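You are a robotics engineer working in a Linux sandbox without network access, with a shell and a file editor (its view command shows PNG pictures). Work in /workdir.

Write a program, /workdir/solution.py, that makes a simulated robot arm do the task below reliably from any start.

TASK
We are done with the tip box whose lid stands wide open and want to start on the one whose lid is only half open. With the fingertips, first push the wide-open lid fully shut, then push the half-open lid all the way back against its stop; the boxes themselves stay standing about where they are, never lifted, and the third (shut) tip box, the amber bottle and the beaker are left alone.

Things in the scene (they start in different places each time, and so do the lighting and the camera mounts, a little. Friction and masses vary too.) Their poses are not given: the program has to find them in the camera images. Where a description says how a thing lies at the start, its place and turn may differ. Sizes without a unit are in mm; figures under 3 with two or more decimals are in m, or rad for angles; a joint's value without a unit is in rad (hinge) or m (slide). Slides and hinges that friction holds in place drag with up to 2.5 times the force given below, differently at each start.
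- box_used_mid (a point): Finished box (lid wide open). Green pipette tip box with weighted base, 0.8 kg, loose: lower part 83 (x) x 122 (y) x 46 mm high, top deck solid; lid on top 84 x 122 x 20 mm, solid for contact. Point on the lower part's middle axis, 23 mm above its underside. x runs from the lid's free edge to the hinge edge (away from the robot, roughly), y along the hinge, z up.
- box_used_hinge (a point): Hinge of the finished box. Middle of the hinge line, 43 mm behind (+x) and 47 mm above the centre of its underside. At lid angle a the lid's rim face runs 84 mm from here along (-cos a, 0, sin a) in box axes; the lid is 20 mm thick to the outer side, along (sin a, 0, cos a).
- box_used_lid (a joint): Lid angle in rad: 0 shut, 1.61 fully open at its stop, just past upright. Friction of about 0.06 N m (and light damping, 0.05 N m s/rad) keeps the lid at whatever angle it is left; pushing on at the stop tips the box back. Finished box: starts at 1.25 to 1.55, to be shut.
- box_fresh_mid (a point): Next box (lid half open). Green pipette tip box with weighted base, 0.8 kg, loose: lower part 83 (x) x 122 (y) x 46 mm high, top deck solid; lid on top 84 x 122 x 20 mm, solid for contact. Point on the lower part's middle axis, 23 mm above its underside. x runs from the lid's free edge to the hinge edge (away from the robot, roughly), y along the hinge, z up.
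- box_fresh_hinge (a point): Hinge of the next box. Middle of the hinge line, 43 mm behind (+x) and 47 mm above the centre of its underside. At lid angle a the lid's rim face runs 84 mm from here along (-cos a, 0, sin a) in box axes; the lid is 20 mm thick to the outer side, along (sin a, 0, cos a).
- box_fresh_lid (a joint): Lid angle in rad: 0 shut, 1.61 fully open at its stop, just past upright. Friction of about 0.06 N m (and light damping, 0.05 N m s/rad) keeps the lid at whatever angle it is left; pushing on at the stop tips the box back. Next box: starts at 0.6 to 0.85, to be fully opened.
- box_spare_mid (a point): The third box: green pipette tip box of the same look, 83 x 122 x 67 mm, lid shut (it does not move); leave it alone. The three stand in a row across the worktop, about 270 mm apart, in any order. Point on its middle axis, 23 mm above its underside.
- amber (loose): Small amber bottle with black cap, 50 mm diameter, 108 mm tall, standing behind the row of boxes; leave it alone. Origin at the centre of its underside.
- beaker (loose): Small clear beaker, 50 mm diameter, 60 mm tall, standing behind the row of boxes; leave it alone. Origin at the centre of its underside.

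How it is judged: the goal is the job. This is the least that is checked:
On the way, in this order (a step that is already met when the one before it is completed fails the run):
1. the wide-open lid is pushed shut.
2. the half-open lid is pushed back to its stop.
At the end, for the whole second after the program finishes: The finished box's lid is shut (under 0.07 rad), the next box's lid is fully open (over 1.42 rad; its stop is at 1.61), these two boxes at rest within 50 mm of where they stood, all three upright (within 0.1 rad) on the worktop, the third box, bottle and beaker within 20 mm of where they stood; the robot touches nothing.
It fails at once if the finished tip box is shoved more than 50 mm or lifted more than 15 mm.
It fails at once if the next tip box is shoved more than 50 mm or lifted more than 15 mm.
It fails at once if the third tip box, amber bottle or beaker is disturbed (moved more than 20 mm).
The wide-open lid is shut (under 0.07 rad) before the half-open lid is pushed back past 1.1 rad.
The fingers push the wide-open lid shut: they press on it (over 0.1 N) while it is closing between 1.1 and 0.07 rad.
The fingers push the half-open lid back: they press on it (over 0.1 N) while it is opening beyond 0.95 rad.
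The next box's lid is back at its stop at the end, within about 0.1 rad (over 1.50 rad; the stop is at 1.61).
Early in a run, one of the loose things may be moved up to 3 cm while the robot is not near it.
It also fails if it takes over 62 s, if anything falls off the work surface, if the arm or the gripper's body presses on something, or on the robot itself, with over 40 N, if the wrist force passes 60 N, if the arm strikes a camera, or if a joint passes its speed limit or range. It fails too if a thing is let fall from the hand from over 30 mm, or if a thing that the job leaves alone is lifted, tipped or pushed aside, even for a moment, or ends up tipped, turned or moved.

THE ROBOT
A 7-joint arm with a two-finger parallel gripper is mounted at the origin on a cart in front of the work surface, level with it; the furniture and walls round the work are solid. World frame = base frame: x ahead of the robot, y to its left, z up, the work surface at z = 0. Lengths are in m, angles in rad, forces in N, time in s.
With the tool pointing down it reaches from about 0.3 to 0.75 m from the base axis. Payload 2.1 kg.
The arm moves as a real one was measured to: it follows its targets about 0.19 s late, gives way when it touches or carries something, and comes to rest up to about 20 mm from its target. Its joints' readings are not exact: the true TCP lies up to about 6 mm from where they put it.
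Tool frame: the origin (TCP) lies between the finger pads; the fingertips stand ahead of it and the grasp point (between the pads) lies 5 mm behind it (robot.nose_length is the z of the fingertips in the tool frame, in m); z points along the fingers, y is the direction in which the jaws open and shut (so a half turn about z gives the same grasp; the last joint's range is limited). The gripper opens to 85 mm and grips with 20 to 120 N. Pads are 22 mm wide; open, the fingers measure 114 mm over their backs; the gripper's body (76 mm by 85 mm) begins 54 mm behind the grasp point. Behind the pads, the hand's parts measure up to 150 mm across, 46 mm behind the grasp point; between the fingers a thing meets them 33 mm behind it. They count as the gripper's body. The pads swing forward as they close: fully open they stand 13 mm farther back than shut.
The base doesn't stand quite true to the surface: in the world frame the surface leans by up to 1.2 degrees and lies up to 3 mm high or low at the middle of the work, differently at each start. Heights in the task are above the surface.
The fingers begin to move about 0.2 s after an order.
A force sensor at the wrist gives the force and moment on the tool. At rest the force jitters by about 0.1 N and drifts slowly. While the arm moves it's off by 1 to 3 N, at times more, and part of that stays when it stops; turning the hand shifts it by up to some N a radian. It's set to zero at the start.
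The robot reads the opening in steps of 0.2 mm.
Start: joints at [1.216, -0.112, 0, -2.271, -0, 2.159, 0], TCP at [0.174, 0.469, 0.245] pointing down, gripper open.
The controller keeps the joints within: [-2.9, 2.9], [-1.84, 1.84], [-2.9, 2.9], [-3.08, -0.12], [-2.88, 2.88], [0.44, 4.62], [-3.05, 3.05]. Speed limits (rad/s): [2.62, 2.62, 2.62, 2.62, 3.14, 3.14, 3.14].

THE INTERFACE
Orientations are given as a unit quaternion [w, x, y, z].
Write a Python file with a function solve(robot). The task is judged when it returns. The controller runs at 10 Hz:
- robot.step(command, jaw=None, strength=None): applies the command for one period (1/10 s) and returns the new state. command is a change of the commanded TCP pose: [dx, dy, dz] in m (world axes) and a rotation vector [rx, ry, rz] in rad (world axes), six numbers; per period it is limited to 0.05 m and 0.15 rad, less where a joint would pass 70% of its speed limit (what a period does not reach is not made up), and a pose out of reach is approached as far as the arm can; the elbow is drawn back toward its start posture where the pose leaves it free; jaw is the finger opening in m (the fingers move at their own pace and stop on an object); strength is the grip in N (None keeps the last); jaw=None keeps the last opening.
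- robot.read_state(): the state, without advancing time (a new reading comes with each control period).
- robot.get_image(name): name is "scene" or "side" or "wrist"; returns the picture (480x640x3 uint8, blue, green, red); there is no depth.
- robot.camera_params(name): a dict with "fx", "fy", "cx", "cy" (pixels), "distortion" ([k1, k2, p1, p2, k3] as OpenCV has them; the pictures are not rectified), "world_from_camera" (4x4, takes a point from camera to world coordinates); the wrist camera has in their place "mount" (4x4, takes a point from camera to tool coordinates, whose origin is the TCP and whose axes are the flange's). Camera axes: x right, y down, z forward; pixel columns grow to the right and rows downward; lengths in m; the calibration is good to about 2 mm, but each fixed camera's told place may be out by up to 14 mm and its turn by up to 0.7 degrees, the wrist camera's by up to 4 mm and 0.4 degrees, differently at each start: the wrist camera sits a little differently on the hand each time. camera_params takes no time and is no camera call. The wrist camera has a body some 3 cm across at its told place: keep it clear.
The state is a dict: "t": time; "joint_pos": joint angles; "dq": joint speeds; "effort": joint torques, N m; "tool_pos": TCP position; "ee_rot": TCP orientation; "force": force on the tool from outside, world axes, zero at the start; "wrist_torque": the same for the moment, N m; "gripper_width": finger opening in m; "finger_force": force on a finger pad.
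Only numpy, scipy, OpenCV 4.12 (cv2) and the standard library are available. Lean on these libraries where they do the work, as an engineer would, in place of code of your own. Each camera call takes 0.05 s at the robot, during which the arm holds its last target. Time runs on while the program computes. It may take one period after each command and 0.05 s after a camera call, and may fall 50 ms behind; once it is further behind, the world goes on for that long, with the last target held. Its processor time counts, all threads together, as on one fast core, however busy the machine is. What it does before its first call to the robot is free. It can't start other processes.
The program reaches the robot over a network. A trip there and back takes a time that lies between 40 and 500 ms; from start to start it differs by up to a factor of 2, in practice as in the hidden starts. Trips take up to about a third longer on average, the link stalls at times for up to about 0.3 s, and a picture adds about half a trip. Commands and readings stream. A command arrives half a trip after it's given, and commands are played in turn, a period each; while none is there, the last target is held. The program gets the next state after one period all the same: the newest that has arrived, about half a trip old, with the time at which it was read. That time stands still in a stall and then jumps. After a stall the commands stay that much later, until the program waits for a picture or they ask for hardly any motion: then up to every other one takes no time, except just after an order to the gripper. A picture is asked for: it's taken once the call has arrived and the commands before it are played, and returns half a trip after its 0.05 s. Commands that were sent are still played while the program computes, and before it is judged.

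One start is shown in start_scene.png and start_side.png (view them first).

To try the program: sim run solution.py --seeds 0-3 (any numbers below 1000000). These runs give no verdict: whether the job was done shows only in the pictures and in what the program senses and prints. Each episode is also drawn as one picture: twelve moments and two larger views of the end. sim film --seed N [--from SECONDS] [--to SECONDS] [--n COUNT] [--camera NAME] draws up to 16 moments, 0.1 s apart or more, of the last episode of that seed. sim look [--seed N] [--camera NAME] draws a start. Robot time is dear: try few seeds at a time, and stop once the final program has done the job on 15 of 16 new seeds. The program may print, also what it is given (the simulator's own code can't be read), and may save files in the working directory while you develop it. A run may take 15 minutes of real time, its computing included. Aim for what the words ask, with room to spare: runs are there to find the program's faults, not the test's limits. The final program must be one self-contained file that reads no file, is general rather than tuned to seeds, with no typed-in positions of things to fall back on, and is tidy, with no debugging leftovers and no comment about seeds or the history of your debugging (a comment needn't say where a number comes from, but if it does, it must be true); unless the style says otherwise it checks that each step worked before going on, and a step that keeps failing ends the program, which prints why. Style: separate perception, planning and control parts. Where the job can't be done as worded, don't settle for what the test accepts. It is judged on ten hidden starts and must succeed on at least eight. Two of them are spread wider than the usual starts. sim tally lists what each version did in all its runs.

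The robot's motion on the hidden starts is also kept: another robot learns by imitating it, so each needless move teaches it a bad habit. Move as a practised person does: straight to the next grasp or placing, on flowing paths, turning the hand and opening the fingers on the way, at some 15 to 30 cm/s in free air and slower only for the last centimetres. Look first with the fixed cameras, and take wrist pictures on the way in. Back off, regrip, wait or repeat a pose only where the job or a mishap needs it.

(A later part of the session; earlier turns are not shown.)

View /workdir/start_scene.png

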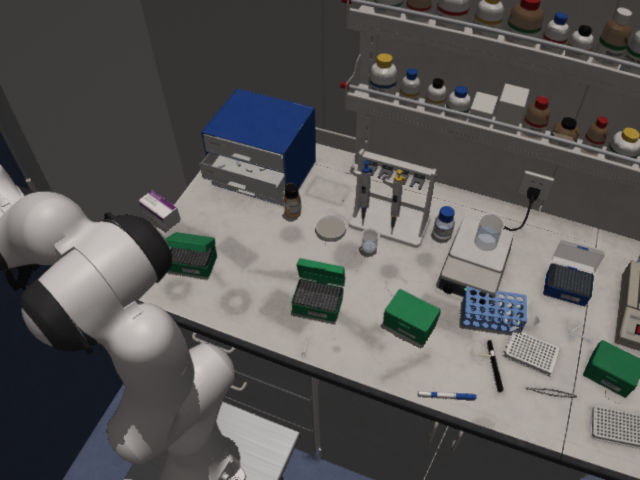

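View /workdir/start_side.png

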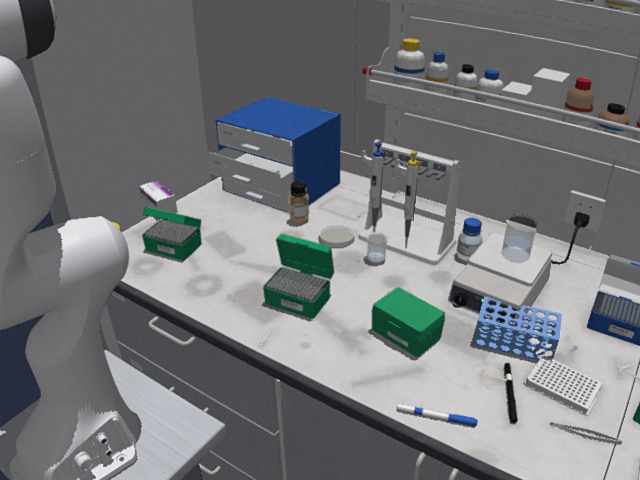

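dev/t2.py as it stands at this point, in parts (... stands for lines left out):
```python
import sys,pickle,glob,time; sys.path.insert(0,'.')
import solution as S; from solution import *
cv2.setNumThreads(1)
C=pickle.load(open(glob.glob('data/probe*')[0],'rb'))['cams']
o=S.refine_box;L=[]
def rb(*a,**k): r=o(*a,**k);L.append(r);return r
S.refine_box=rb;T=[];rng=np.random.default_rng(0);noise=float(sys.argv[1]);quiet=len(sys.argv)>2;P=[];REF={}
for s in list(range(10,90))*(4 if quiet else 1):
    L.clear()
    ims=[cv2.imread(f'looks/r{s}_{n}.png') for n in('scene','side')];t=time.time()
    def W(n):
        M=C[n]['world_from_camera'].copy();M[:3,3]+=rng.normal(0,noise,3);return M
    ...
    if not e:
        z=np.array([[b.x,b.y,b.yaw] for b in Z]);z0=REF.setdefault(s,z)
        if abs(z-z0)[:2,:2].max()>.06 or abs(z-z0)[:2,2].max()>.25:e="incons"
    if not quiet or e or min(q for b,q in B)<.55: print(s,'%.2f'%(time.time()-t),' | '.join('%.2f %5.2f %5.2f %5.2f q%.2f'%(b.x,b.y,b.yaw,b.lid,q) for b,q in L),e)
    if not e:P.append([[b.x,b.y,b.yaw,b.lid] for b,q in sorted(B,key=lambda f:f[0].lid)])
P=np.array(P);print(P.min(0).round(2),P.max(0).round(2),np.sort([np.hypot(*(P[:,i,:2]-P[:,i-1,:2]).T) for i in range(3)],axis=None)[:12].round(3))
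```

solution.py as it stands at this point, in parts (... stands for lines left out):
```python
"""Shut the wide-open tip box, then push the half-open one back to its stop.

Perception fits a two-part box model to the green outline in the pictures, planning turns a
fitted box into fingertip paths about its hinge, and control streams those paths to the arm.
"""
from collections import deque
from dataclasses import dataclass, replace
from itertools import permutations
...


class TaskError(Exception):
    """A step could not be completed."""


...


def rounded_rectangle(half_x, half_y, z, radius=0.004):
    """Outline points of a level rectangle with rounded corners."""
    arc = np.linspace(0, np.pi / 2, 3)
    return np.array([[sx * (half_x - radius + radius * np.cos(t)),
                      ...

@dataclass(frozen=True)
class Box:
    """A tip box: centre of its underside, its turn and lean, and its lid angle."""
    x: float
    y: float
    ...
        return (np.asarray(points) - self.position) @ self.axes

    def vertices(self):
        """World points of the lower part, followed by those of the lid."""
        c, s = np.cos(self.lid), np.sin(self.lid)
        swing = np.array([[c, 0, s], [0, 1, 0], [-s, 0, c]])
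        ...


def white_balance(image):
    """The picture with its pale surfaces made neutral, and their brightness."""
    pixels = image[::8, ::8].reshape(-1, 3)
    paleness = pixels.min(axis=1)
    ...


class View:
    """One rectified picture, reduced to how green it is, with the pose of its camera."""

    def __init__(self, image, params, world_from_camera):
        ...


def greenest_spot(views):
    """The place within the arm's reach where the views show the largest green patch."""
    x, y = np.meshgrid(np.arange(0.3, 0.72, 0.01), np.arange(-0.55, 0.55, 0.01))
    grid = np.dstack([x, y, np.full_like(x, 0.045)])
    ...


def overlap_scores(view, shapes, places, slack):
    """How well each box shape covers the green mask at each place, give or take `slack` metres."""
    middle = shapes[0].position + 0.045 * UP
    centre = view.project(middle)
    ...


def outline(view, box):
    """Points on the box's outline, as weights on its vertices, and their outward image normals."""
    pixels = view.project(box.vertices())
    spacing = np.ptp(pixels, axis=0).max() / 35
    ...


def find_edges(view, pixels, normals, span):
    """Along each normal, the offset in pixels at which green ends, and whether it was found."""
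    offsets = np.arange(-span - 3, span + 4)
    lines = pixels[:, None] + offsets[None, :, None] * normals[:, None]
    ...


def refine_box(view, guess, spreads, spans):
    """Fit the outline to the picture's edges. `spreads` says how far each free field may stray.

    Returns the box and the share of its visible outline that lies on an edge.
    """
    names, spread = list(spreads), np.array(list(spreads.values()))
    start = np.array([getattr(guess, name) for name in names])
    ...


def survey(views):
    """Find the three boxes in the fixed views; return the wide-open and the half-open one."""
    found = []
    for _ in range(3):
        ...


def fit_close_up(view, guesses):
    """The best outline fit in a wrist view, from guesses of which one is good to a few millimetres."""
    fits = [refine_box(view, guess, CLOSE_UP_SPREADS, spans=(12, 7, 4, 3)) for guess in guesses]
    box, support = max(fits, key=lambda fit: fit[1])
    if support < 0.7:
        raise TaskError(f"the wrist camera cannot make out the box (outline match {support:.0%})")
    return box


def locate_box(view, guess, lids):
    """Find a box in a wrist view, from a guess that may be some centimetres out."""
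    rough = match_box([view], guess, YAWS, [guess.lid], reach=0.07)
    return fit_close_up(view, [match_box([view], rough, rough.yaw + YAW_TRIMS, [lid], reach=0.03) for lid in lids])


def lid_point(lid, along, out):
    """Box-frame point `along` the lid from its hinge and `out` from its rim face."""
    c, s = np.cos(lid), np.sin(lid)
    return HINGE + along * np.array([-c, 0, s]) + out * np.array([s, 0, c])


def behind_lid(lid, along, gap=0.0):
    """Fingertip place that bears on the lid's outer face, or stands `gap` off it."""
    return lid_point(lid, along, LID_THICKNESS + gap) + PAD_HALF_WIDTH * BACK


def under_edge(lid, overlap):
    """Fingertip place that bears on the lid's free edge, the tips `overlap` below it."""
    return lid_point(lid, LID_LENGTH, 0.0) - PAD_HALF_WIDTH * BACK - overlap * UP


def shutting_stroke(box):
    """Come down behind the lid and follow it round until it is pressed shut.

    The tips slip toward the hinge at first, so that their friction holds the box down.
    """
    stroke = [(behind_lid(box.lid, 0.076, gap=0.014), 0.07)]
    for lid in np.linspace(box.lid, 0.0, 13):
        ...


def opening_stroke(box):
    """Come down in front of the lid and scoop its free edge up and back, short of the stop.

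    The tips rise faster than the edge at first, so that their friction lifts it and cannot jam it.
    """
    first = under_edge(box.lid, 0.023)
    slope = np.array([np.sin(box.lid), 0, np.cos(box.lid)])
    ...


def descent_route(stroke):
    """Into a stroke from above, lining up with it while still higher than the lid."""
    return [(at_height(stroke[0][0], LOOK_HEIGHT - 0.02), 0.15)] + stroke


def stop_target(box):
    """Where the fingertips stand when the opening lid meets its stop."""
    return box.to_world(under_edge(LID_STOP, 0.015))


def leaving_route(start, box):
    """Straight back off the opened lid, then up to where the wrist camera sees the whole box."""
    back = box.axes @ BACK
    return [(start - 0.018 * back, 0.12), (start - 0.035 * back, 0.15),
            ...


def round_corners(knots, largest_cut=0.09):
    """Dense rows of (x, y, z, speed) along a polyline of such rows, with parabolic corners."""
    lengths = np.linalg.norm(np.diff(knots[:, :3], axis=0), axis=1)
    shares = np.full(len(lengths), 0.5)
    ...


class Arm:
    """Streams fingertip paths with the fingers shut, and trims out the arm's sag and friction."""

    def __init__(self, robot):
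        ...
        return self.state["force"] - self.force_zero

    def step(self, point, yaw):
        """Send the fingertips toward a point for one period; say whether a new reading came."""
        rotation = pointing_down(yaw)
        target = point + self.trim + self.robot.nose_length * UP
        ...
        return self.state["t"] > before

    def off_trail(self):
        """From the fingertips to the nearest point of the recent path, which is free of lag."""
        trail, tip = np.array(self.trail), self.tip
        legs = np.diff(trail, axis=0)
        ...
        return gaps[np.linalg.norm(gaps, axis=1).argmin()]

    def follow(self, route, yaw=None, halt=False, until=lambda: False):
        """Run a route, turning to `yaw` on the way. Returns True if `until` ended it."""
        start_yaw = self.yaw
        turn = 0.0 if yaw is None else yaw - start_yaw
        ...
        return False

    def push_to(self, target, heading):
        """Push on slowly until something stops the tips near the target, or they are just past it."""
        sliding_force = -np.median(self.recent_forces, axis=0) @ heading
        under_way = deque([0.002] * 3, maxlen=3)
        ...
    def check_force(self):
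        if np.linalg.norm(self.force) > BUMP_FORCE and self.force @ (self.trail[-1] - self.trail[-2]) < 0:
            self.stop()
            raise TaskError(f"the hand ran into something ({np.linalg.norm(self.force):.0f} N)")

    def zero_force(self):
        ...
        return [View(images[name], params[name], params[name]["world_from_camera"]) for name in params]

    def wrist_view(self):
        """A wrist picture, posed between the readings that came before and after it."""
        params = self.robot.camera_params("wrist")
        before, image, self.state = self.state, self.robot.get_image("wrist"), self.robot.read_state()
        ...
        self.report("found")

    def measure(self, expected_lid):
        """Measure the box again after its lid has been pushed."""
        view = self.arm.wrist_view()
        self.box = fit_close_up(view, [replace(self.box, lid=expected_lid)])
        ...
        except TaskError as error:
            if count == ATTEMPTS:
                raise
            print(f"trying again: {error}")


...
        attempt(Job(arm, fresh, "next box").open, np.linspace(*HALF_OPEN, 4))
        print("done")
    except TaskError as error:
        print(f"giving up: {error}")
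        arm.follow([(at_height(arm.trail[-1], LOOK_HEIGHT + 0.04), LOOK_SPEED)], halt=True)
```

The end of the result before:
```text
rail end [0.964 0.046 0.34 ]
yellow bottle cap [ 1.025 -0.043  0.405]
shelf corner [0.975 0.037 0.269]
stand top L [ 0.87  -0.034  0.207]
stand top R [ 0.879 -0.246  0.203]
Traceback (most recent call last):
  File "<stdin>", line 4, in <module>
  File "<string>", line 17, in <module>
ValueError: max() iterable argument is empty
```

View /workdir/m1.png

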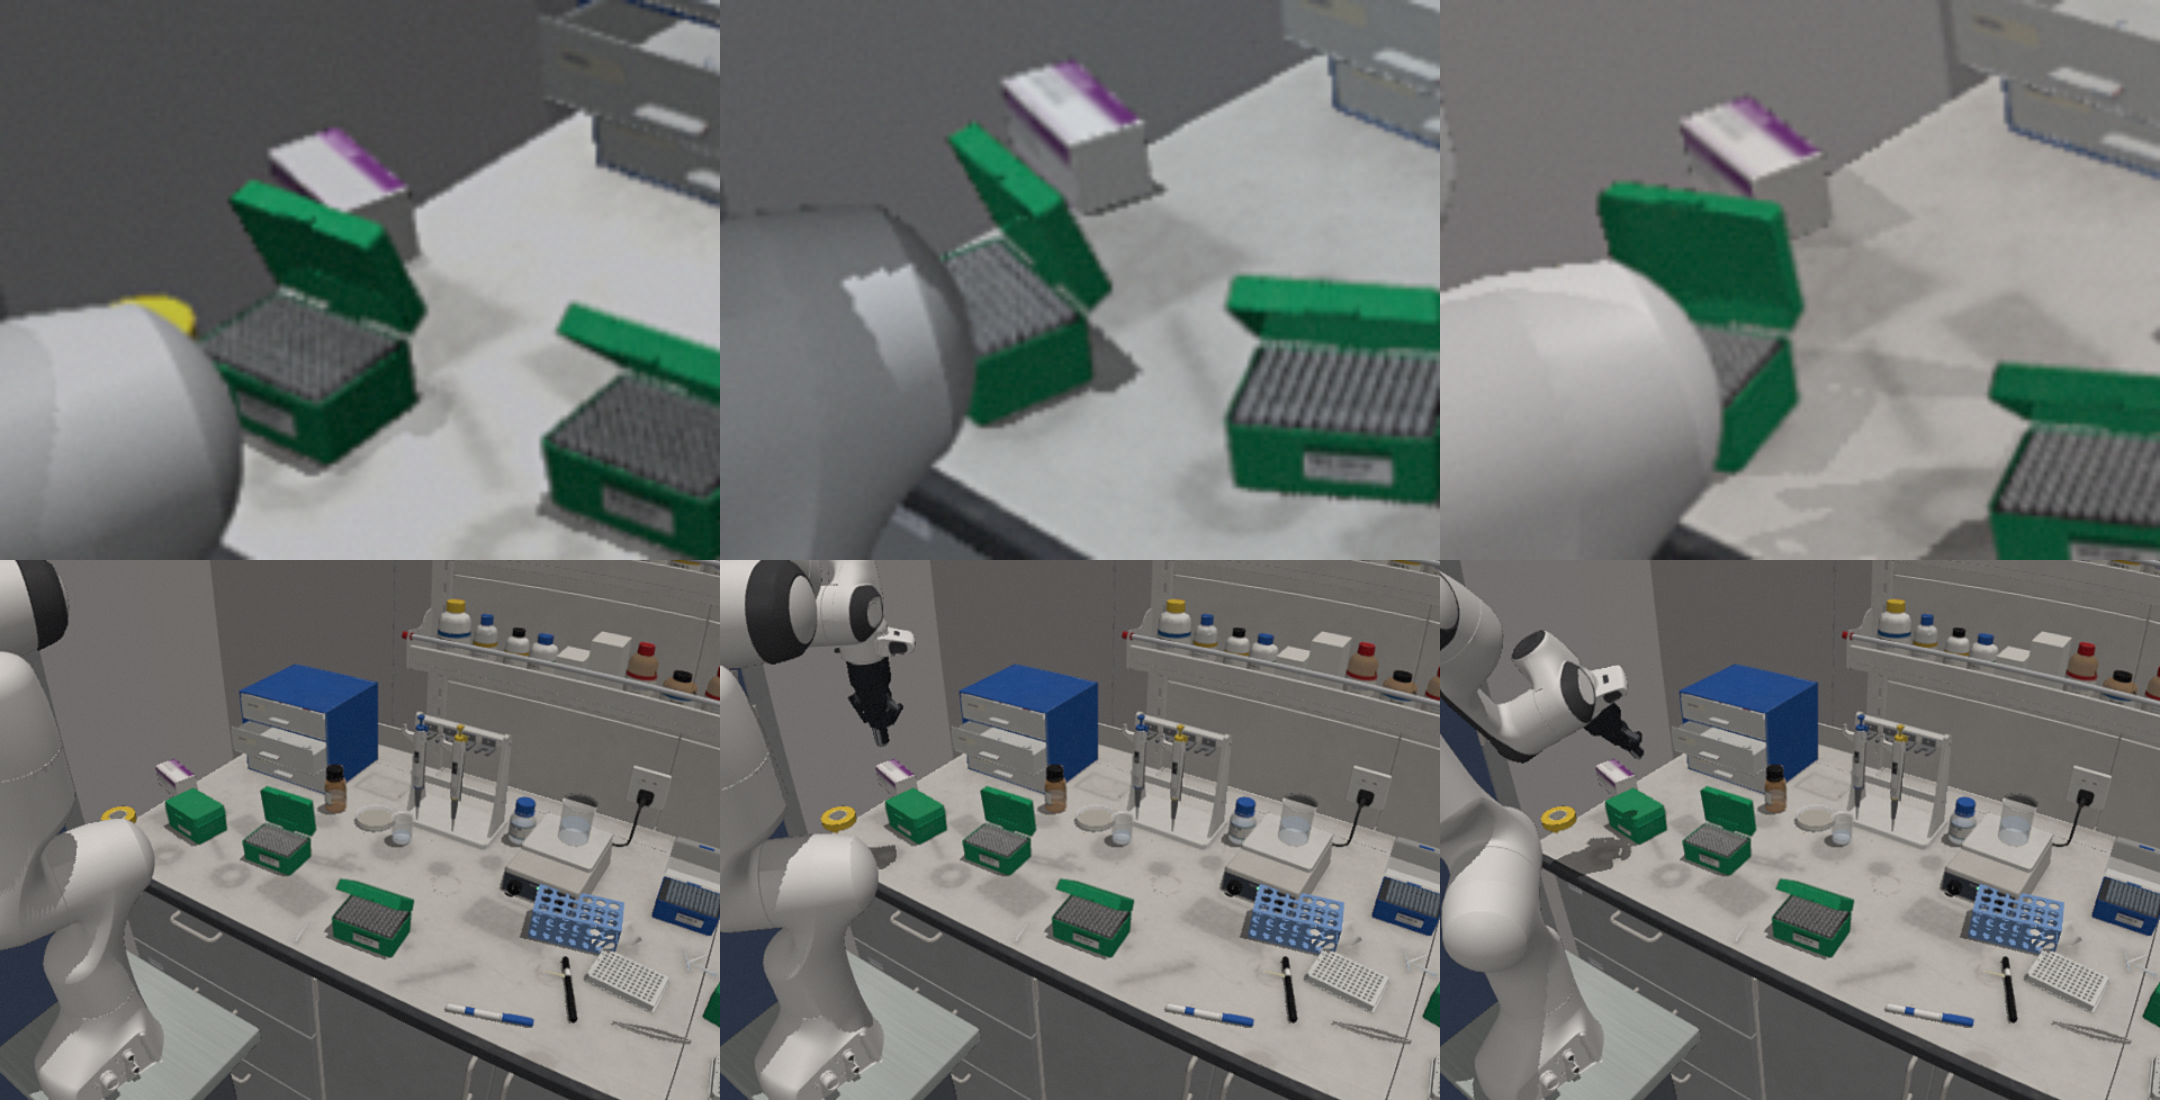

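```bash
cd /workdir; cat > solution.py <<'E'
"""Shut the wide-open tip box, then push the half-open one back to its stop.

Perception fits a two-part box model to the green outline in the pictures. Planning turns a
fitted box into fingertip paths about its hinge. Control streams those paths to the arm, with
the fingers shut and pointing down. The task part ties them together and checks each step.
"""
from collections import deque
from dataclasses import dataclass, replace
from itertools import permutations

import cv2
import numpy as np
from scipy.spatial.transform import Rotation, Slerp


class TaskError(Exception):
    """A step could not be completed."""


# ----------------------------------------------------------------------------- box model

UP = np.array([0.0, 0.0, 1.0])
BACK = np.array([1.0, 0.0, 0.0])    # in box axes, from the lid's free edge to its hinge
HINGE = np.array([0.043, 0.0, 0.047])
LID_LENGTH = 0.084
LID_THICKNESS = 0.020
LID_TOP = HINGE[2] + LID_THICKNESS
LID_STOP = 1.61
WIDE_OPEN = (1.25, 1.55)
HALF_OPEN = (0.60, 0.85)
SHUT = (0.0, 0.0)


def rounded_rectangle(half_x, half_y, z, radius=0.004):
    """Outline points of a level rectangle with rounded corners."""
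    arc = np.linspace(0, np.pi / 2, 3)
    return np.array([[sx * (half_x - radius + radius * np.cos(t)),
                      sy * (half_y - radius + radius * np.sin(t)), z]
                     for sx in (-1, 1) for sy in (-1, 1) for t in arc])


# Both parts are widest where they meet.
BASE_SHAPE = np.vstack([rounded_rectangle(0.040, 0.059, 0.0), rounded_rectangle(0.0415, 0.061, 0.047)])
LID_SHAPE = np.vstack([rounded_rectangle(0.0425, 0.061, 0.0467), rounded_rectangle(0.040, 0.059, LID_TOP)])
DECK_SHAPE = rounded_rectangle(0.040, 0.0595, 0.047)


@dataclass(frozen=True)
class Box:
    """A tip box: centre of its underside, its turn and lean, and its lid angle."""
    x: float
    y: float
    z: float = 0.0
    yaw: float = 0.0
    pitch: float = 0.0
    roll: float = 0.0
    lid: float = 0.0

    @property
    def position(self):
        return np.array([self.x, self.y, self.z])

    @property
    def axes(self):
        return Rotation.from_euler("ZYX", [self.yaw, self.pitch, self.roll]).as_matrix()

    def to_world(self, points):
        return points @ self.axes.T + self.position

    def to_local(self, points):
        return (points - self.position) @ self.axes

    def vertices(self):
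        """World points of the lower part, followed by those of the lid."""
        c, s = np.cos(self.lid), np.sin(self.lid)
        swing = np.array([[c, 0, s], [0, 1, 0], [-s, 0, c]])
        return self.to_world(np.vstack([BASE_SHAPE, (LID_SHAPE - HINGE) @ swing.T + HINGE]))


# ----------------------------------------------------------------------------- perception

GREEN_LEVEL = 12
TEMPLATE_SCALE = 280        # pixels per metre at which boxes are matched to the green mask
YAWS = np.linspace(-0.9, 0.9, 9)
LIDS = (0.0, 0.62, 0.82, 1.4)
FAR_SPREADS = dict(x=0.02, y=0.02, yaw=0.1, lid=0.05)
CLOSE_UP_SPREADS = dict(x=0.02, y=0.02, z=0.008, yaw=0.2, pitch=0.015, roll=0.015, lid=0.2)

# Generous bounds of the shut hand's grey pads and black links, in the tool frame.
PAD_BOUNDS = np.array([[x, side * y, z] for side in (-1, 1) for x, y, z in (
    (-0.014, 0.013, 0.017), (-0.014, 0.013, -0.030), (0.010, 0.013, -0.030))])
LINK_BOUNDS = np.array([[x, side * y, z] for side in (-1, 1) for x, y, z in (
    (-0.016, 0.020, 0.010), (-0.012, 0.080, -0.060), (0.030, 0.080, -0.060))])


def hull(pixels):
    return cv2.convexHull(np.round(pixels).astype(np.int32))


def sample(image, pixels):
    pixels = pixels.astype(np.float32)
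    return cv2.remap(image, pixels[..., 0], pixels[..., 1], cv2.INTER_LINEAR)


def white_balance(image):
    """The picture with its pale surfaces made neutral, and their brightness."""
    pixels = image[::8, ::8].reshape(-1, 3)
    paleness = pixels.min(axis=1)
    light = np.median(pixels[paleness >= np.percentile(paleness, 70)], axis=0)
    return cv2.transform(image.astype(np.float32), np.diag(light[1] / light)), light[1]


class View:
    """One rectified picture, reduced to how green it is, with the pose of its camera."""

    def __init__(self, image, params, world_from_camera):
        self.matrix = np.array([[params["fx"], 0, params["cx"]], [0, params["fy"], params["cy"]], [0, 0, 1]])
        self.axes, self.origin = world_from_camera[:3, :3], world_from_camera[:3, 3]
        image, white = white_balance(cv2.undistort(image, self.matrix, np.asarray(params["distortion"])))
        blue, green, red = cv2.split(image)
        self.green = np.maximum(np.minimum(green - red, 2 * (green - blue)), 0)
        self.mask = (self.green > GREEN_LEVEL).astype(np.float32)
        self.dark = (green < 0.42 * white) & (self.green <= GREEN_LEVEL)
        self.visible = np.zeros(self.green.shape, np.uint8)
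        self.visible[3:-3, 3:-3] = 1

    def project(self, points):
        rays = (points - self.origin) @ self.axes @ self.matrix.T
        return rays[..., :2] / rays[..., 2:]

    def area(self, points):
        """Mask of the convex hull of the world points."""
        return cv2.fillConvexPoly(np.zeros_like(self.visible), hull(self.project(points)), 1)

    def hide(self, area, margin):
        """Mark an area, and `margin` pixels round it, as unseen."""
        self.visible[cv2.dilate(area, np.ones((2 * margin + 1,) * 2)) > 0] = 0


class WristView(View):
    """A wrist picture with the hand masked out, and the tool's pose when it was taken."""

    def __init__(self, image, params, world_from_tool, camera_shift):
        mount = np.array(params["mount"])
        mount[:3, 3] += camera_shift
        super().__init__(image, params, world_from_tool @ mount)
        self.tool_axes, self.tool_position = world_from_tool[:3, :3], world_from_tool[:3, 3]
        links = self.area(self.from_tool(LINK_BOUNDS)) * self.dark
        self.hide(cv2.morphologyEx(links, cv2.MORPH_OPEN, np.ones((5, 5))), margin=2)
        self.hide(self.area(self.from_tool(PAD_BOUNDS)), margin=0)

    def from_tool(self, points):
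        return points @ self.tool_axes.T + self.tool_position


def greenest_spot(views):
    """The place within the arm's reach where the views show the largest green patch."""
    x, y = np.meshgrid(np.arange(0.3, 0.72, 0.01), np.arange(-0.55, 0.55, 0.01))
    grid = np.dstack([x, y, np.full_like(x, HINGE[2])])
    score = np.zeros_like(x)
    for view in views:
        filled = cv2.morphologyEx(view.mask * view.visible, cv2.MORPH_CLOSE, np.ones((25, 5), np.uint8))
        score += sample(cv2.blur(cv2.blur(filled, (35, 35)), (21, 21)), view.project(grid))
    return Box(x.flat[score.argmax()], y.flat[score.argmax()])


def overlap_scores(view, shapes, places, slack, miss_cost):
    """How well each box shape covers the green mask at each place, give or take `slack` metres."""
    middle = shapes[0].position + HINGE[2] * UP
    centre = view.project(middle)
    shrink = TEMPLATE_SCALE * ((middle - view.origin) @ view.axes[:, 2]) / view.matrix[0, 0]
    shifts = (view.project(places + HINGE[2] * UP) - centre) * shrink
    half, play = int(0.12 * TEMPLATE_SCALE), int(slack * TEMPLATE_SCALE)
    slide = int(np.abs(shifts).max()) + play + 1
    evidence = ((1 + miss_cost) * view.mask - miss_cost) * view.visible
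    evidence = cv2.blur(evidence, (max(1, round(1 / shrink)),) * 2)
    crop = np.c_[np.eye(2) * shrink, half + slide - centre * shrink]
    evidence = cv2.warpAffine(evidence, crop, (2 * (half + slide) + 1,) * 2)
    scores = []
    for box in shapes:
        pixels = (view.project(np.vstack([box.vertices(), box.to_world(DECK_SHAPE)])) - centre) * shrink + half
        base, lid, deck = np.split(pixels, [len(BASE_SHAPE), -len(DECK_SHAPE)])
        template = np.zeros((2 * half + 1,) * 2, np.float32)
        for part, value in ((base, 1), (deck, 0), (lid, 1)):
            cv2.fillConvexPoly(template, hull(part), value)
        score = cv2.matchTemplate(evidence, template, cv2.TM_CCORR)
        scores.append(sample(cv2.dilate(score, np.ones((2 * play + 1,) * 2)), shifts + slide))
    return np.maximum(scores, 0)


def match_boxes(views, guess, yaws, lids, reach, slack=0.0, miss_cost=1.0):
    """Each turn and lid angle at its best place within `reach` metres of the guess, best first."""
    steps = np.arange(-reach, reach + 0.001, 0.003)
    x, y = np.meshgrid(guess.x + steps, guess.y + steps)
    places = np.dstack([x, y, np.full_like(x, guess.z)])
    shapes = [replace(guess, yaw=yaw, lid=lid) for yaw in yaws for lid in lids]
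    scores = sum(overlap_scores(view, shapes, places, slack, miss_cost) for view in views)
    ranked = sorted(zip(shapes, scores), key=lambda pair: -pair[1].max())
    return [replace(box, x=x.flat[score.argmax()], y=y.flat[score.argmax()]) for box, score in ranked]


def outline(view, box):
    """Points on the box's outline, as weights on its vertices, and their outward image normals."""
    vertices = box.vertices()
    pixels = view.project(vertices)
    spacing = np.ptp(pixels, axis=0).max() / 35
    base_area, lid_area = (view.area(part) for part in np.split(vertices, [len(BASE_SHAPE)]))
    # A raised lid stands out against the grey deck; a shut one merges with the green wall below it.
    lid_seen = view.visible if box.lid > 0.3 else view.visible > cv2.erode(base_area, np.ones((5, 5)))
    weights, normals = [np.zeros((0, len(pixels)))], [np.zeros((0, 2))]
    for first, count, seen in ((0, len(BASE_SHAPE), view.visible > lid_area),
                               (len(BASE_SHAPE), len(LID_SHAPE), lid_seen)):
        ring = first + cv2.convexHull(pixels[first:first + count].astype(np.float32), returnPoints=False).ravel()
        for i, j in zip(ring, np.roll(ring, -1)):
            edge = pixels[j] - pixels[i]
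            n = int(np.hypot(*edge) / spacing)
            if n < 2:
                continue
            w = np.zeros((n, len(pixels)))
            w[:, j] = (np.arange(n) + 0.5) / n
            w[:, i] = 1 - w[:, j]
            w = w[sample(seen.view(np.uint8), (w @ pixels)[None])[0] > 0]
            weights.append(w)
            normals.append(np.tile([edge[1], -edge[0]] / np.hypot(*edge), (len(w), 1)))
    weights, normals = np.vstack(weights), np.vstack(normals)
    # Along the hinge, several edges lie too close together to be told apart.
    from_hinge = box.to_local(weights @ vertices) - HINGE
    distinct = np.hypot(from_hinge[:, 0], from_hinge[:, 2]) > 0.010
    return weights[distinct], normals[distinct]


def find_edges(view, pixels, normals, span):
    """Along each normal, the offset in pixels at which green ends, and whether it was found."""
    offsets = np.arange(-span - 3, span + 4)
    lines = pixels[:, None] + offsets[None, :, None] * normals[:, None]
    green = sample(view.green, lines)
    inner, outer, beyond = green[:, 2:-4], green[:, 4:-2], green[:, 6:]
    drop = (inner - outer) * (beyond < 0.3 * inner + 4) * sample(view.visible, lines)[:, 6:]
    nearness = 1 - 0.5 * np.abs(offsets[3:-3]) / span
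    best = np.argmax(np.minimum(drop, 30) * nearness + 0.1 * drop, axis=1)
    rows, around = np.arange(len(best))[:, None], best[:, None] + np.arange(1, 5)
    fall = np.maximum(green[rows, around] - green[rows, around + 1], 0) + 1e-6
    return (fall * (offsets[around] + 0.5)).sum(1) / fall.sum(1), drop[rows[:, 0], best] > 10


def refine_box(view, guess, spreads, spans):
    """Fit the outline to the picture's edges. `spreads` says how far each free field may stray.

    Returns the box and its support: the share of its visible outline that lies on an edge.
    """
    names, spread = list(spreads), np.array(list(spreads.values()))
    start = np.array([getattr(guess, name) for name in names])

    def build(steps):
        return replace(guess, **dict(zip(names, start + steps * spread)))

    steps, support = np.zeros(len(names)), 0.0
    for span in spans:
        box = build(steps)
        weights, normals = outline(view, box)
        if len(weights) < 20:
            return guess, 0.0
        pixels = view.project(weights @ box.vertices())
        offsets, found = find_edges(view, pixels, normals, span)
        slopes = np.column_stack([
            ((view.project(weights @ build(steps + 1e-3 * unit).vertices()) - pixels) * normals).sum(1) / 1e-3
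            for unit in np.eye(len(names))])[found]
        target = offsets[found] + slopes @ steps
        for _ in range(6):      # stray edges lose weight, while the prior keeps its full pull
            trust = 0.5 / (1 + ((slopes @ steps - target) / max(0.7, span / 4)) ** 2)
            steps = np.linalg.solve(slopes.T * trust @ slopes + np.eye(len(names)), slopes.T * trust @ target)
        support = np.sum(np.abs(slopes @ steps - target) < 1.2) / len(weights)
    return build(steps), support


def best_fit(view, guesses, spreads, spans):
    return max((refine_box(view, guess, spreads, spans) for guess in guesses), key=lambda fit: fit[1])


def take_box(views):
    """Fit the most evident box in the fixed views and mask it out of them; return it and its support."""
    rough = match_boxes(views, greenest_spot(views), YAWS, LIDS, reach=0.11, slack=0.015)[0]

    def fit_each(count, **search):
        return [best_fit(view, match_boxes([view], rough, **search)[:count], FAR_SPREADS, spans=(4, 3, 2))
                for view in views]

    fits = fit_each(2, yaws=rough.yaw + np.array([-0.12, 0.0, 0.12]), lids=LIDS, reach=0.036)
    if max(support for _, support in fits) < 0.7:
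        # The arm may hide part of it, so missing green counts for less.
        wider = fit_each(8, yaws=YAWS, lids=LIDS, reach=0.06, miss_cost=0.4)
        fits = [max(pair, key=lambda fit: fit[1]) for pair in zip(fits, wider)]
    for view, (box, _) in zip(views, fits):
        view.hide(view.area(box.vertices()), margin=1)
    best, support = max(fits, key=lambda fit: fit[1])
    x, y = np.mean([(box.x, box.y) for box, own in fits if own >= min(support, 0.6)], axis=0)
    return replace(best, x=x, y=y), support


def survey(views):
    """Find the three boxes in the fixed views; return the wide-open and the half-open one."""
    roles = (WIDE_OPEN, HALF_OPEN, SHUT)
    # The clearly seen boxes choose their roles; a partly hidden one takes what is left.
    wide, half, _ = min(permutations([take_box(views) for _ in roles]), key=lambda fits: sum(
        support ** 4 * abs(box.lid - np.mean(role)) for (box, support), role in zip(fits, roles)))
    if min(wide[1], half[1]) < 0.3:
        raise TaskError("the fixed cameras do not show both open boxes")
    return [replace(box, lid=np.clip(box.lid, *role)) for (box, _), role in zip((wide, half), roles)]


def fit_close_up(view, guesses):
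    """The best outline fit in a wrist view, from guesses of which one is good to a few millimetres."""
    box, support = best_fit(view, guesses, CLOSE_UP_SPREADS, spans=(12, 7, 4, 3))
    if support < 0.65:
        raise TaskError(f"the wrist camera cannot make out the box (outline match {support:.0%})")
    return box


def locate_box(view, guess, lids):
    """Find a box in a wrist view, from a guess that may be some centimetres out."""
    rough = match_boxes([view], guess, YAWS, [guess.lid], reach=0.07)[0]
    yaws = rough.yaw + np.array([-0.12, 0.0, 0.12])
    return fit_close_up(view, [match_boxes([view], rough, yaws, [lid], reach=0.03)[0] for lid in lids])


def camera_correction(view, box, tip_edge):
    """Error in the wrist camera's place, in tool axes, seen while the tips rest on a shut lid.

    `tip_edge` is the tool-frame middle of the edge of the tips that the camera sees against the
    lid. The ray through it meets the lid's top where the tips truly are.
    """
    expected = view.from_tool(tip_edge)
    left, top = np.round(view.project(expected)).astype(int) - (38, 22)
    finger = view.mask[top:top + 52, left:left + 76] == 0
    row = np.argmax(finger.sum(axis=1) > 20)
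    if not 0 < row < 44 or not finger[row + 1].any():
        return np.zeros(3)
    pixel = [left + np.flatnonzero(finger[row + 1]).mean(), top + row - 0.5, 1.0]
    eye = box.to_local(view.origin)
    ray = box.axes.T @ view.axes @ np.linalg.solve(view.matrix, pixel)
    error = expected - box.to_world(eye + ray * (LID_TOP - eye[2]) / ray[2])
    return error @ view.tool_axes if np.linalg.norm(error) < 0.010 else np.zeros(3)


# ----------------------------------------------------------------------------- planning
# A route is a list of (point, speed) for the middle of the shut fingertips.

PERIOD = 0.1
ACCELERATION = 0.5
TURN_PER_PERIOD = 0.11
TRAVEL_SPEED = 0.27
LOOK_SPEED = 0.10
LOOK_HEIGHT = 0.17          # 4 cm above an upright lid
OVERVIEW_HEIGHT = 0.25
PAD_HALF_WIDTH = 0.011
CHECK_ANGLE = 1.45          # the box is measured again here, to aim the last push


def at_height(point, z):
    return np.array([point[0], point[1], z])


def lid_point(lid, along, out):
    """Box-frame point `along` the lid from its hinge and `out` from its rim face."""
    c, s = np.cos(lid), np.sin(lid)
    return HINGE + along * np.array([-c, 0, s]) + out * np.array([s, 0, c])


def behind_lid(lid, along, gap=0.0):
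    """Fingertip place that bears on the lid's outer face, or stands `gap` off it."""
    return lid_point(lid, along, LID_THICKNESS + gap) + PAD_HALF_WIDTH * BACK


def under_edge(lid, overlap):
    """Fingertip place that bears on the lid's free edge, the tips `overlap` below it."""
    return lid_point(lid, LID_LENGTH, 0.0) - PAD_HALF_WIDTH * BACK - overlap * UP


def shutting_stroke(box):
    """Come down behind the lid and follow it round until it is pressed shut.

    The tips slip toward the hinge at first, so that their friction holds the box down.
    """
    stroke = [(behind_lid(box.lid, 0.077, gap=0.014), 0.07)]
    for lid in np.linspace(box.lid, 0.0, 13):
        swept = box.lid - lid
        speed = min(0.04 + 0.10 * swept, 0.09, 0.03 + 0.2 * lid)
        stroke.append((behind_lid(lid, 0.066 + 0.006 * np.exp(-swept / 0.3)), speed))
    stroke.append((stroke[-1][0] - 0.020 * UP, 0.02))
    return [(box.to_world(point), speed) for point, speed in stroke]


def opening_stroke(box):
    """Come down in front of the lid and scoop its free edge up and back, short of the stop.

    The tips rise faster than the edge at first, so that their friction lifts it and cannot jam it.
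    """
    first = under_edge(box.lid, 0.023)
    lead_in = first - 0.009 * np.array([np.sin(box.lid), 0, np.cos(box.lid)])
    stroke = [(at_height(first - 0.020 * BACK, lead_in[2]), 0.08), (lead_in, 0.05)]
    for lid in np.linspace(box.lid, max(CHECK_ANGLE, box.lid), 8):
        overlap = 0.015 + 0.008 * np.exp((box.lid - lid) / 0.3)
        stroke.append((under_edge(lid, overlap), np.interp(lid, [1.1, CHECK_ANGLE], [0.06, 0.035])))
    return [(box.to_world(point), speed) for point, speed in stroke]


def stop_point(box):
    """Where the fingertips stand when the opening lid meets its stop."""
    return box.to_world(under_edge(LID_STOP, 0.015))


def look_point(box, stroke):
    """Above a stroke's start and a little over the box, so that the wrist camera sees all of it."""
    entry, middle = at_height(stroke[0][0], LOOK_HEIGHT), at_height(box.position, LOOK_HEIGHT)
    inward = np.sign((middle - entry) @ box.axes[:, 0]) * box.axes[:, 0]
    return entry + 0.015 * inward


def travel_route(start, look):
    """Up from wherever the tips are and over the boxes, arriving on a downward slope."""
    if start[2] < LOOK_HEIGHT - 0.01:
        lift = [(at_height(start, LOOK_HEIGHT + 0.01), TRAVEL_SPEED)]
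    else:
        lift = []
    over = look + 0.025 * UP + 0.1 * at_height(start - look, 0.0)
    return lift + [(over, TRAVEL_SPEED), (look, LOOK_SPEED)]


def descent_route(stroke):
    """Into a stroke from above, lining up with it while still higher than the lid."""
    return [(at_height(stroke[0][0], LOOK_HEIGHT - 0.022), 0.15)] + stroke


def leaving_route(start, box):
    """Straight back off the opened lid, then up to where the wrist camera sees the whole box."""
    back = box.axes @ BACK
    return [(start - 0.015 * back, 0.12), (start - 0.030 * back, 0.15),
            (at_height(start - 0.035 * back, LOOK_HEIGHT), 0.2)]


def distinct_rows(rows, tolerance):
    return rows[np.r_[True, np.linalg.norm(np.diff(rows[:, :3], axis=0), axis=1) > tolerance]]


def round_corners(knots, largest_cut=0.09):
    """Dense rows of (x, y, z, speed) along a polyline of such rows, with parabolic corners."""
    lengths = np.linalg.norm(np.diff(knots[:, :3], axis=0), axis=1)
    shares = np.full(len(lengths), 0.5)
    shares[[0, -1]] = 0.95
    shares = np.minimum(shares, largest_cut / lengths)
    u = np.linspace(0, 1, 30)[:, None]
    rows = [knots[:1]]
    for i in range(1, len(knots) - 1):
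        enter = knots[i] + shares[i - 1] * (knots[i - 1] - knots[i])
        leave = knots[i] + shares[i] * (knots[i + 1] - knots[i])
        rows.append((1 - u) * rows[-1][-1] + u * enter)
        rows.append((1 - u) ** 2 * enter + 2 * u * (1 - u) * knots[i] + u ** 2 * leave)
    rows.append((1 - u) * rows[-1][-1] + u * knots[-1])
    return distinct_rows(np.vstack(rows), 1e-6)


def trajectory(start, velocity, route, turn, turn_within, halt):
    """Rows of (x, y, z, turn so far), one per period, carrying on from the present velocity."""
    lead = [(start, route[0][1]), (start + 0.08 * velocity, route[0][1])]
    rows = round_corners(distinct_rows(np.array([[*point, speed] for point, speed in lead + route]), 1e-4))
    points, speeds = rows[:, :3], rows[:, 3]
    moves = np.diff(points, axis=0)
    lengths = np.linalg.norm(moves, axis=1)
    distance = np.r_[0, np.cumsum(lengths)]
    u = np.minimum(distance / min(turn_within, distance[-1]), 1.0)
    turned = turn * u * u * (3 - 2 * u)

    bend = np.linalg.norm(np.diff(moves / lengths[:, None], axis=0), axis=1) / (lengths[1:] + lengths[:-1]) * 2
    speeds[1:-1] = np.minimum(speeds[1:-1], np.sqrt(1.5 * ACCELERATION / (bend + 1e-6)))
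    speeds[1:] = np.minimum(speeds[1:], TURN_PER_PERIOD / PERIOD * lengths / (np.abs(np.diff(turned)) + 1e-12))
    speeds[0] = np.linalg.norm(velocity)
    if halt:
        speeds[-1] = 0.0
    gain = 2 * ACCELERATION * distance
    squared = np.minimum(np.minimum.accumulate(speeds ** 2 - gain) + gain,
                         np.minimum.accumulate((speeds ** 2 + gain)[::-1])[::-1] - gain)
    speeds = np.sqrt(np.maximum(squared, 1e-6))
    times = np.r_[0, np.cumsum(2 * lengths / (speeds[1:] + speeds[:-1]))]
    ticks = np.linspace(0, times[-1], max(round(times[-1] / PERIOD), 1) + 1)[1:]
    return np.column_stack([np.interp(ticks, times, values) for values in (*points.T, turned)])


# ----------------------------------------------------------------------------- control

PICTURE_AGE = 0.08          # how much older a picture is than the reading that returns with it
BUMP_FORCE = 12.0
SHUT_FORCE = 6.0            # well above what the hinge's friction can hold
STOP_FORCE = 0.8            # rise over the sliding force that tells the lid has met its stop


def tool_rotation(state):
    return Rotation.from_quat(np.roll(state["ee_rot"], -1))


class Arm:
    """Streams fingertip paths with the fingers shut, and trims out the arm's sag and friction."""

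    def __init__(self, robot):
        self.robot = robot
        self.state = robot.read_state()
        self.nose = np.array([0.0, 0.0, robot.nose_length])
        self.rotation = tool_rotation(self.state)
        self.yaw = self.rotation.as_euler("ZYX")[0]
        self.commanded = np.array(self.state["tool_pos"])
        self.trail = deque([self.tip] * 2, maxlen=9)
        self.trim = np.zeros(3)
        self.force_zero = np.zeros(3)
        self.recent_forces = deque([np.zeros(3)], maxlen=5)
        self.camera_shift = np.zeros(3)

    @property
    def tip(self):
        """Where the fingertips were last measured."""
        return self.state["tool_pos"] + tool_rotation(self.state).apply(self.nose)

    @property
    def aim(self):
        """Where the fingertips were last sent."""
        return self.trail[-1]

    @property
    def force(self):
        return self.state["force"] - self.force_zero

    def step(self, point, yaw):
        """Send the fingertips toward a point for one period; say whether a new reading came."""
        rotation = Rotation.from_euler("ZX", [yaw, np.pi])
        target = point + self.trim - rotation.apply(self.nose)
        command = np.r_[target - self.commanded, (rotation * self.rotation.inv()).as_rotvec()]
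        self.commanded, self.rotation, self.yaw = target, rotation, yaw
        self.trail.append(point)
        before, self.state = self.state["t"], self.robot.step(command, jaw=0.0)
        self.recent_forces.append(self.force)
        return self.state["t"] > before

    def off_trail(self):
        """From the fingertips to the nearest point of the recent path, which is free of lag."""
        trail, tip = np.array(self.trail), self.tip
        legs = np.diff(trail, axis=0)
        share = np.clip(((tip - trail[:-1]) * legs).sum(1) / ((legs ** 2).sum(1) + 1e-12), 0, 1)
        gaps = trail[:-1] + share[:, None] * legs - tip
        return gaps[np.linalg.norm(gaps, axis=1).argmin()]

    def follow(self, route, yaw=None, turn_within=np.inf, halt=False, until=lambda: False):
        """Run a route, turning to `yaw` on the way. Returns True if `until` ended it."""
        start_yaw = self.yaw
        turn = 0.0 if yaw is None else yaw - start_yaw
        velocity = (self.aim - self.trail[-2]) / PERIOD
        for row in trajectory(self.aim, velocity, route, turn, turn_within, halt):
            if self.step(row[:3], start_yaw + row[3]):
                self.trim = np.clip(self.trim + 0.18 * self.off_trail(), -0.025, 0.025)
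            if until():
                self.let_up()
                return True
            self.check_bump()
        return False

    def push_to(self, target, heading):
        """Push on slowly until something stops the tips near the target, or they are just past it."""
        sliding_force = -np.median(self.recent_forces, axis=0) @ heading
        under_way = deque([0.002] * 3, maxlen=3)
        fresh = True
        for _ in range(30):
            remaining = (target - self.tip) @ heading
            stopped = -self.force @ heading > sliding_force + STOP_FORCE
            if remaining < (0.002 if stopped else -0.001):
                break
            advance = np.clip(0.5 * (remaining + 0.004 - sum(under_way)), 0.0, 0.0035) if fresh else 0.0
            under_way.append(advance)
            fresh = self.step(self.aim + advance * heading, self.yaw)
            self.check_bump()
        self.let_up()

    def let_up(self):
        """Let the next route start from rest where the tips are, not where they were pressing to."""
        self.trail.extend([self.aim + np.clip(self.tip - self.aim, -0.02, 0.02)] * self.trail.maxlen)

    def check_bump(self):
        if np.linalg.norm(self.force) > BUMP_FORCE and self.force @ (self.aim - self.trail[-2]) < 0:
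            self.let_up()
            raise TaskError(f"the hand ran into something ({np.linalg.norm(self.force):.0f} N)")

    def zero_force(self):
        self.force_zero = self.force_zero + np.median(self.recent_forces, axis=0)

    def fixed_views(self):
        params = {name: self.robot.camera_params(name) for name in ("scene", "side")}
        images = {name: self.robot.get_image(name) for name in params}
        return [View(images[name], params[name], params[name]["world_from_camera"]) for name in params]

    def wrist_view(self):
        """A wrist picture, posed between the readings that came before and after it."""
        before = self.state
        image = self.robot.get_image("wrist")
        after = self.state = self.robot.read_state()
        share = 1 - PICTURE_AGE / max(after["t"] - before["t"], PICTURE_AGE)
        turning = Slerp([0, 1], Rotation.concatenate([tool_rotation(before), tool_rotation(after)]))
        pose = np.eye(4)
        pose[:3, :3] = turning(share).as_matrix()
        pose[:3, 3] = (1 - share) * before["tool_pos"] + share * after["tool_pos"]
        return WristView(image, self.robot.camera_params("wrist"), pose, self.camera_shift)


# ----------------------------------------------------------------------------- task

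ATTEMPTS = 3
SHUT_BELOW = 0.05
OPEN_ABOVE = 1.55


class LidJob:
    """Moving one lid, with the latest that is known about its box."""

    def __init__(self, arm, name, box, lid_range):
        self.arm, self.name, self.box = arm, name, box
        self.lids = np.linspace(*lid_range, 4)      # the angles at which the lid may be found

    def report(self, moment):
        box = self.box
        print(f"{self.arm.state['t']:4.1f} s  {self.name} {moment}: at ({box.x:.3f}, {box.y:.3f}, {box.z:.3f}), "
              f"turned {box.yaw:.2f}, lid at {box.lid:.3f} rad")

    def look_from(self, route):
        """Follow a route and find the box from its end."""
        self.arm.follow(route, self.box.yaw)
        box = locate_box(self.arm.wrist_view(), self.box, self.lids)
        if not self.lids[0] - 0.15 < box.lid < self.lids[-1] + 0.15:
            raise TaskError(f"the lid of the {self.name} is not as expected ({box.lid:.2f} rad)")
        self.box = box
        self.report("found")

    def approach(self, stroke):
        """Travel to above a stroke's start; line up and look again if the box was far off."""
        self.look_from(travel_route(self.arm.aim, look_point(self.box, stroke(self.box))))
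        look = look_point(self.box, stroke(self.box))
        if abs(self.box.yaw - self.arm.yaw) > 0.4 or np.linalg.norm(look - self.arm.aim) > 0.06:
            self.look_from([(look, LOOK_SPEED)])
        self.arm.zero_force()

    def push(self, stroke, **ending):
        self.lids = np.linspace(0.0, LID_STOP, 14)
        return self.arm.follow(descent_route(stroke(self.box)), self.box.yaw, turn_within=0.05, **ending)

    def measure(self, expected_lid):
        """Measure the box again after its lid has been pushed."""
        view = self.arm.wrist_view()
        self.box = fit_close_up(view, [replace(self.box, lid=expected_lid)])
        return view

    def pressed_home(self):
        return self.arm.force[2] > SHUT_FORCE and self.box.to_local(self.arm.tip)[2] < LID_TOP + 0.010

    def shut(self):
        self.approach(shutting_stroke)
        if self.box.lid < SHUT_BELOW:
            return
        pressed = self.push(shutting_stroke, halt=True, until=self.pressed_home)
        view = self.measure(0.0)
        self.report("pushed")
        if self.box.lid > SHUT_BELOW:
            raise TaskError(f"the lid of the {self.name} is not shut")
        if pressed:
            self.arm.camera_shift += camera_correction(view, self.box, self.arm.nose - [PAD_HALF_WIDTH, 0, 0])

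    def open(self):
        self.approach(opening_stroke)
        if self.box.lid > OPEN_ABOVE:
            return
        self.push(opening_stroke)
        self.measure(max(self.box.lid, CHECK_ANGLE - 0.08))
        self.arm.push_to(stop_point(self.box), self.box.axes @ BACK)
        self.arm.follow(leaving_route(self.arm.aim, self.box), halt=True)
        self.measure(LID_STOP)
        self.report("pushed")
        if self.box.lid < OPEN_ABOVE:
            raise TaskError(f"the lid of the {self.name} is not at its stop")

    def run(self, action):
        """Carry out an action; after a mishap, rise, find the box afresh and try again."""
        for attempt in range(1, ATTEMPTS + 1):
            try:
                if attempt > 1:
                    self.look_from([(at_height(self.arm.aim, OVERVIEW_HEIGHT - 0.03), TRAVEL_SPEED),
                                    (at_height(self.box.position, OVERVIEW_HEIGHT), LOOK_SPEED)])
                return action(self)
            except TaskError as error:
                if attempt == ATTEMPTS:
                    raise
                print(f"trying again: {error}")


def find_boxes(arm):
    """Survey the worktop; if the arm hides a box, swing it to straight ahead and look again."""
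    try:
        return survey(arm.fixed_views())
    except TaskError as error:
        print(f"looking again: {error}")
    ahead = np.array([np.hypot(*arm.aim[:2]), 0.0, OVERVIEW_HEIGHT])
    arm.follow([(ahead, TRAVEL_SPEED)], yaw=0.0, halt=True)
    return survey(arm.fixed_views())


def solve(robot):
    arm = Arm(robot)
    try:
        finished, following = find_boxes(arm)
        LidJob(arm, "finished box", finished, WIDE_OPEN).run(LidJob.shut)
        LidJob(arm, "next box", following, HALF_OPEN).run(LidJob.open)
        print("done")
    except TaskError as error:
        print(f"giving up: {error}")
        arm.follow([(arm.aim + 0.08 * UP, LOOK_SPEED)], halt=True)
E
cat > dev/t2.py <<'E'
import sys,pickle,glob,time; sys.path.insert(0,'.')
import solution as S; from solution import *
cv2.setNumThreads(1)
C=pickle.load(open(glob.glob('data/probe*')[0],'rb'))['cams']
o=S.take_box;L=[]
def tb(*a,**k): r=o(*a,**k);L.append(r);return r
S.take_box=tb;rng=np.random.default_rng(0);REF={};TT=[]
for s in list(range(10,90))*3:
    L.clear();ims=[cv2.imread(f'looks/r{s}_{n}.png') for n in('scene','side')];t=time.time()
    def W(n):
        M=C[n]['world_from_camera'].copy();M[:3,3]+=rng.normal(0,.007,3);return M
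    try: Z=survey([View(im,C[n],W(n)) for im,n in zip(ims,('scene','side'))]);e=''
    except TaskError as x:e=x
    TT.append(time.time()-t)
    if not e:
        if max(abs(z.lid-b.lid) for z in Z for b,q in L if b.x==z.x)>.15:e='role?'
        z=np.array([[b.x,b.y,b.yaw] for b in Z]);new=s not in REF;z0=REF.setdefault(s,z)
        if abs(z-z0)[:,:2].max()>.06 or abs(z-z0)[:,2].max()>.2:e+=' incons'
        if new and (Z[0].x>.595 or Z[1].x<.41 or Z[1].lid<.61): print('   extreme',s,z.round(2).tolist(),round(Z[1].lid,2))
    if e or min(q for b,q in L)<.6: print(s,'%.2f'%TT[-1],' | '.join('%.2f %5.2f %5.2f %5.2f q%.2f'%(b.x,b.y,b.yaw,b.lid,q) for b,q in L),e)
print(np.percentile(TT,[50,90,100]))
E
python3 dev/t2.py
```

```text
   extreme 11 [[0.61, -0.07, -0.44], [0.49, 0.16, -0.17]] 0.76
   extreme 15 [[0.62, -0.09, -0.28], [0.56, -0.24, 0.24]] 0.64
   extreme 17 [[0.53, -0.28, -0.48], [0.39, 0.25, 0.06]] 0.85
   extreme 19 [[0.52, 0.02, -0.54], [0.41, -0.17, 0.11]] 0.78
   extreme 20 [[0.6, -0.03, 0.21], [0.6, -0.23, -0.49]] 0.65
24 0.29 0.51  0.10  0.07  0.83 q0.93 | 0.56 -0.27 -0.23 -0.09 q0.96 | 0.49  0.35 -0.53  0.62 q0.56 role?
   extreme 26 [[0.48, 0.01, -0.05], [0.4, -0.2, 0.04]] 0.78
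   extreme 54 [[0.6, 0.03, -0.5], [0.48, -0.27, 0.05]] 0.69
   extreme 59 [[0.51, -0.05, -0.37], [0.4, 0.24, 0.63]] 0.6
   extreme 61 [[0.49, -0.33, -0.33], [0.41, 0.31, 0.74]] 0.63
   extreme 69 [[0.6, 0.2, -0.3], [0.5, -0.1, -0.25]] 0.81
80 0.30 0.47  0.13  0.52  0.82 q0.88 | 0.54 -0.21 -0.16 -0.04 q0.97 | 0.42  0.35 -0.49  0.96 q0.56 role?
87 0.29 0.44  0.04  0.41  0.79 q0.99 | 0.54 -0.33 -0.24 -0.06 q0.93 | 0.39  0.32  0.19  1.45 q0.55 
24 0.29 0.50  0.11  0.06  0.83 q0.92 | 0.55 -0.26 -0.20 -0.04 q0.98 | 0.47  0.35 -0.51  0.63 q0.55 role?
80 0.30 0.47  0.12  0.52  0.82 q0.86 | 0.53 -0.22 -0.16 -0.04 q0.94 | 0.40  0.34 -0.49  0.95 q0.55 role?
87 0.30 0.44  0.04  0.41  0.79 q0.99 | 0.55 -0.33 -0.24 -0.05 q0.91 | 0.38  0.32  0.22  1.44 q0.54 
24 0.30 0.50  0.10  0.06  0.83 q0.92 | 0.55 -0.27 -0.20 -0.05 q0.97 | 0.48  0.36 -0.52  0.63 q0.58 role?
66 0.31 0.49  0.08  0.55  1.31 q0.93 | 0.50 -0.19  0.09 -0.04 q0.99 | 0.45  0.32  0.06 -0.01 q0.61 role?
80 0.30 0.48  0.11  0.52  0.82 q0.86 | 0.55 -0.23 -0.16 -0.05 q0.93 | 0.43  0.33 -0.48  0.96 q0.55 role?
87 0.32 0.44  0.04  0.41  0.79 q0.99 | 0.54 -0.32 -0.23 -0.06 q0.94 | 0.38  0.34  0.19  1.45 q0.55 
[0.20019472 0.2898977  0.31566334]
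```

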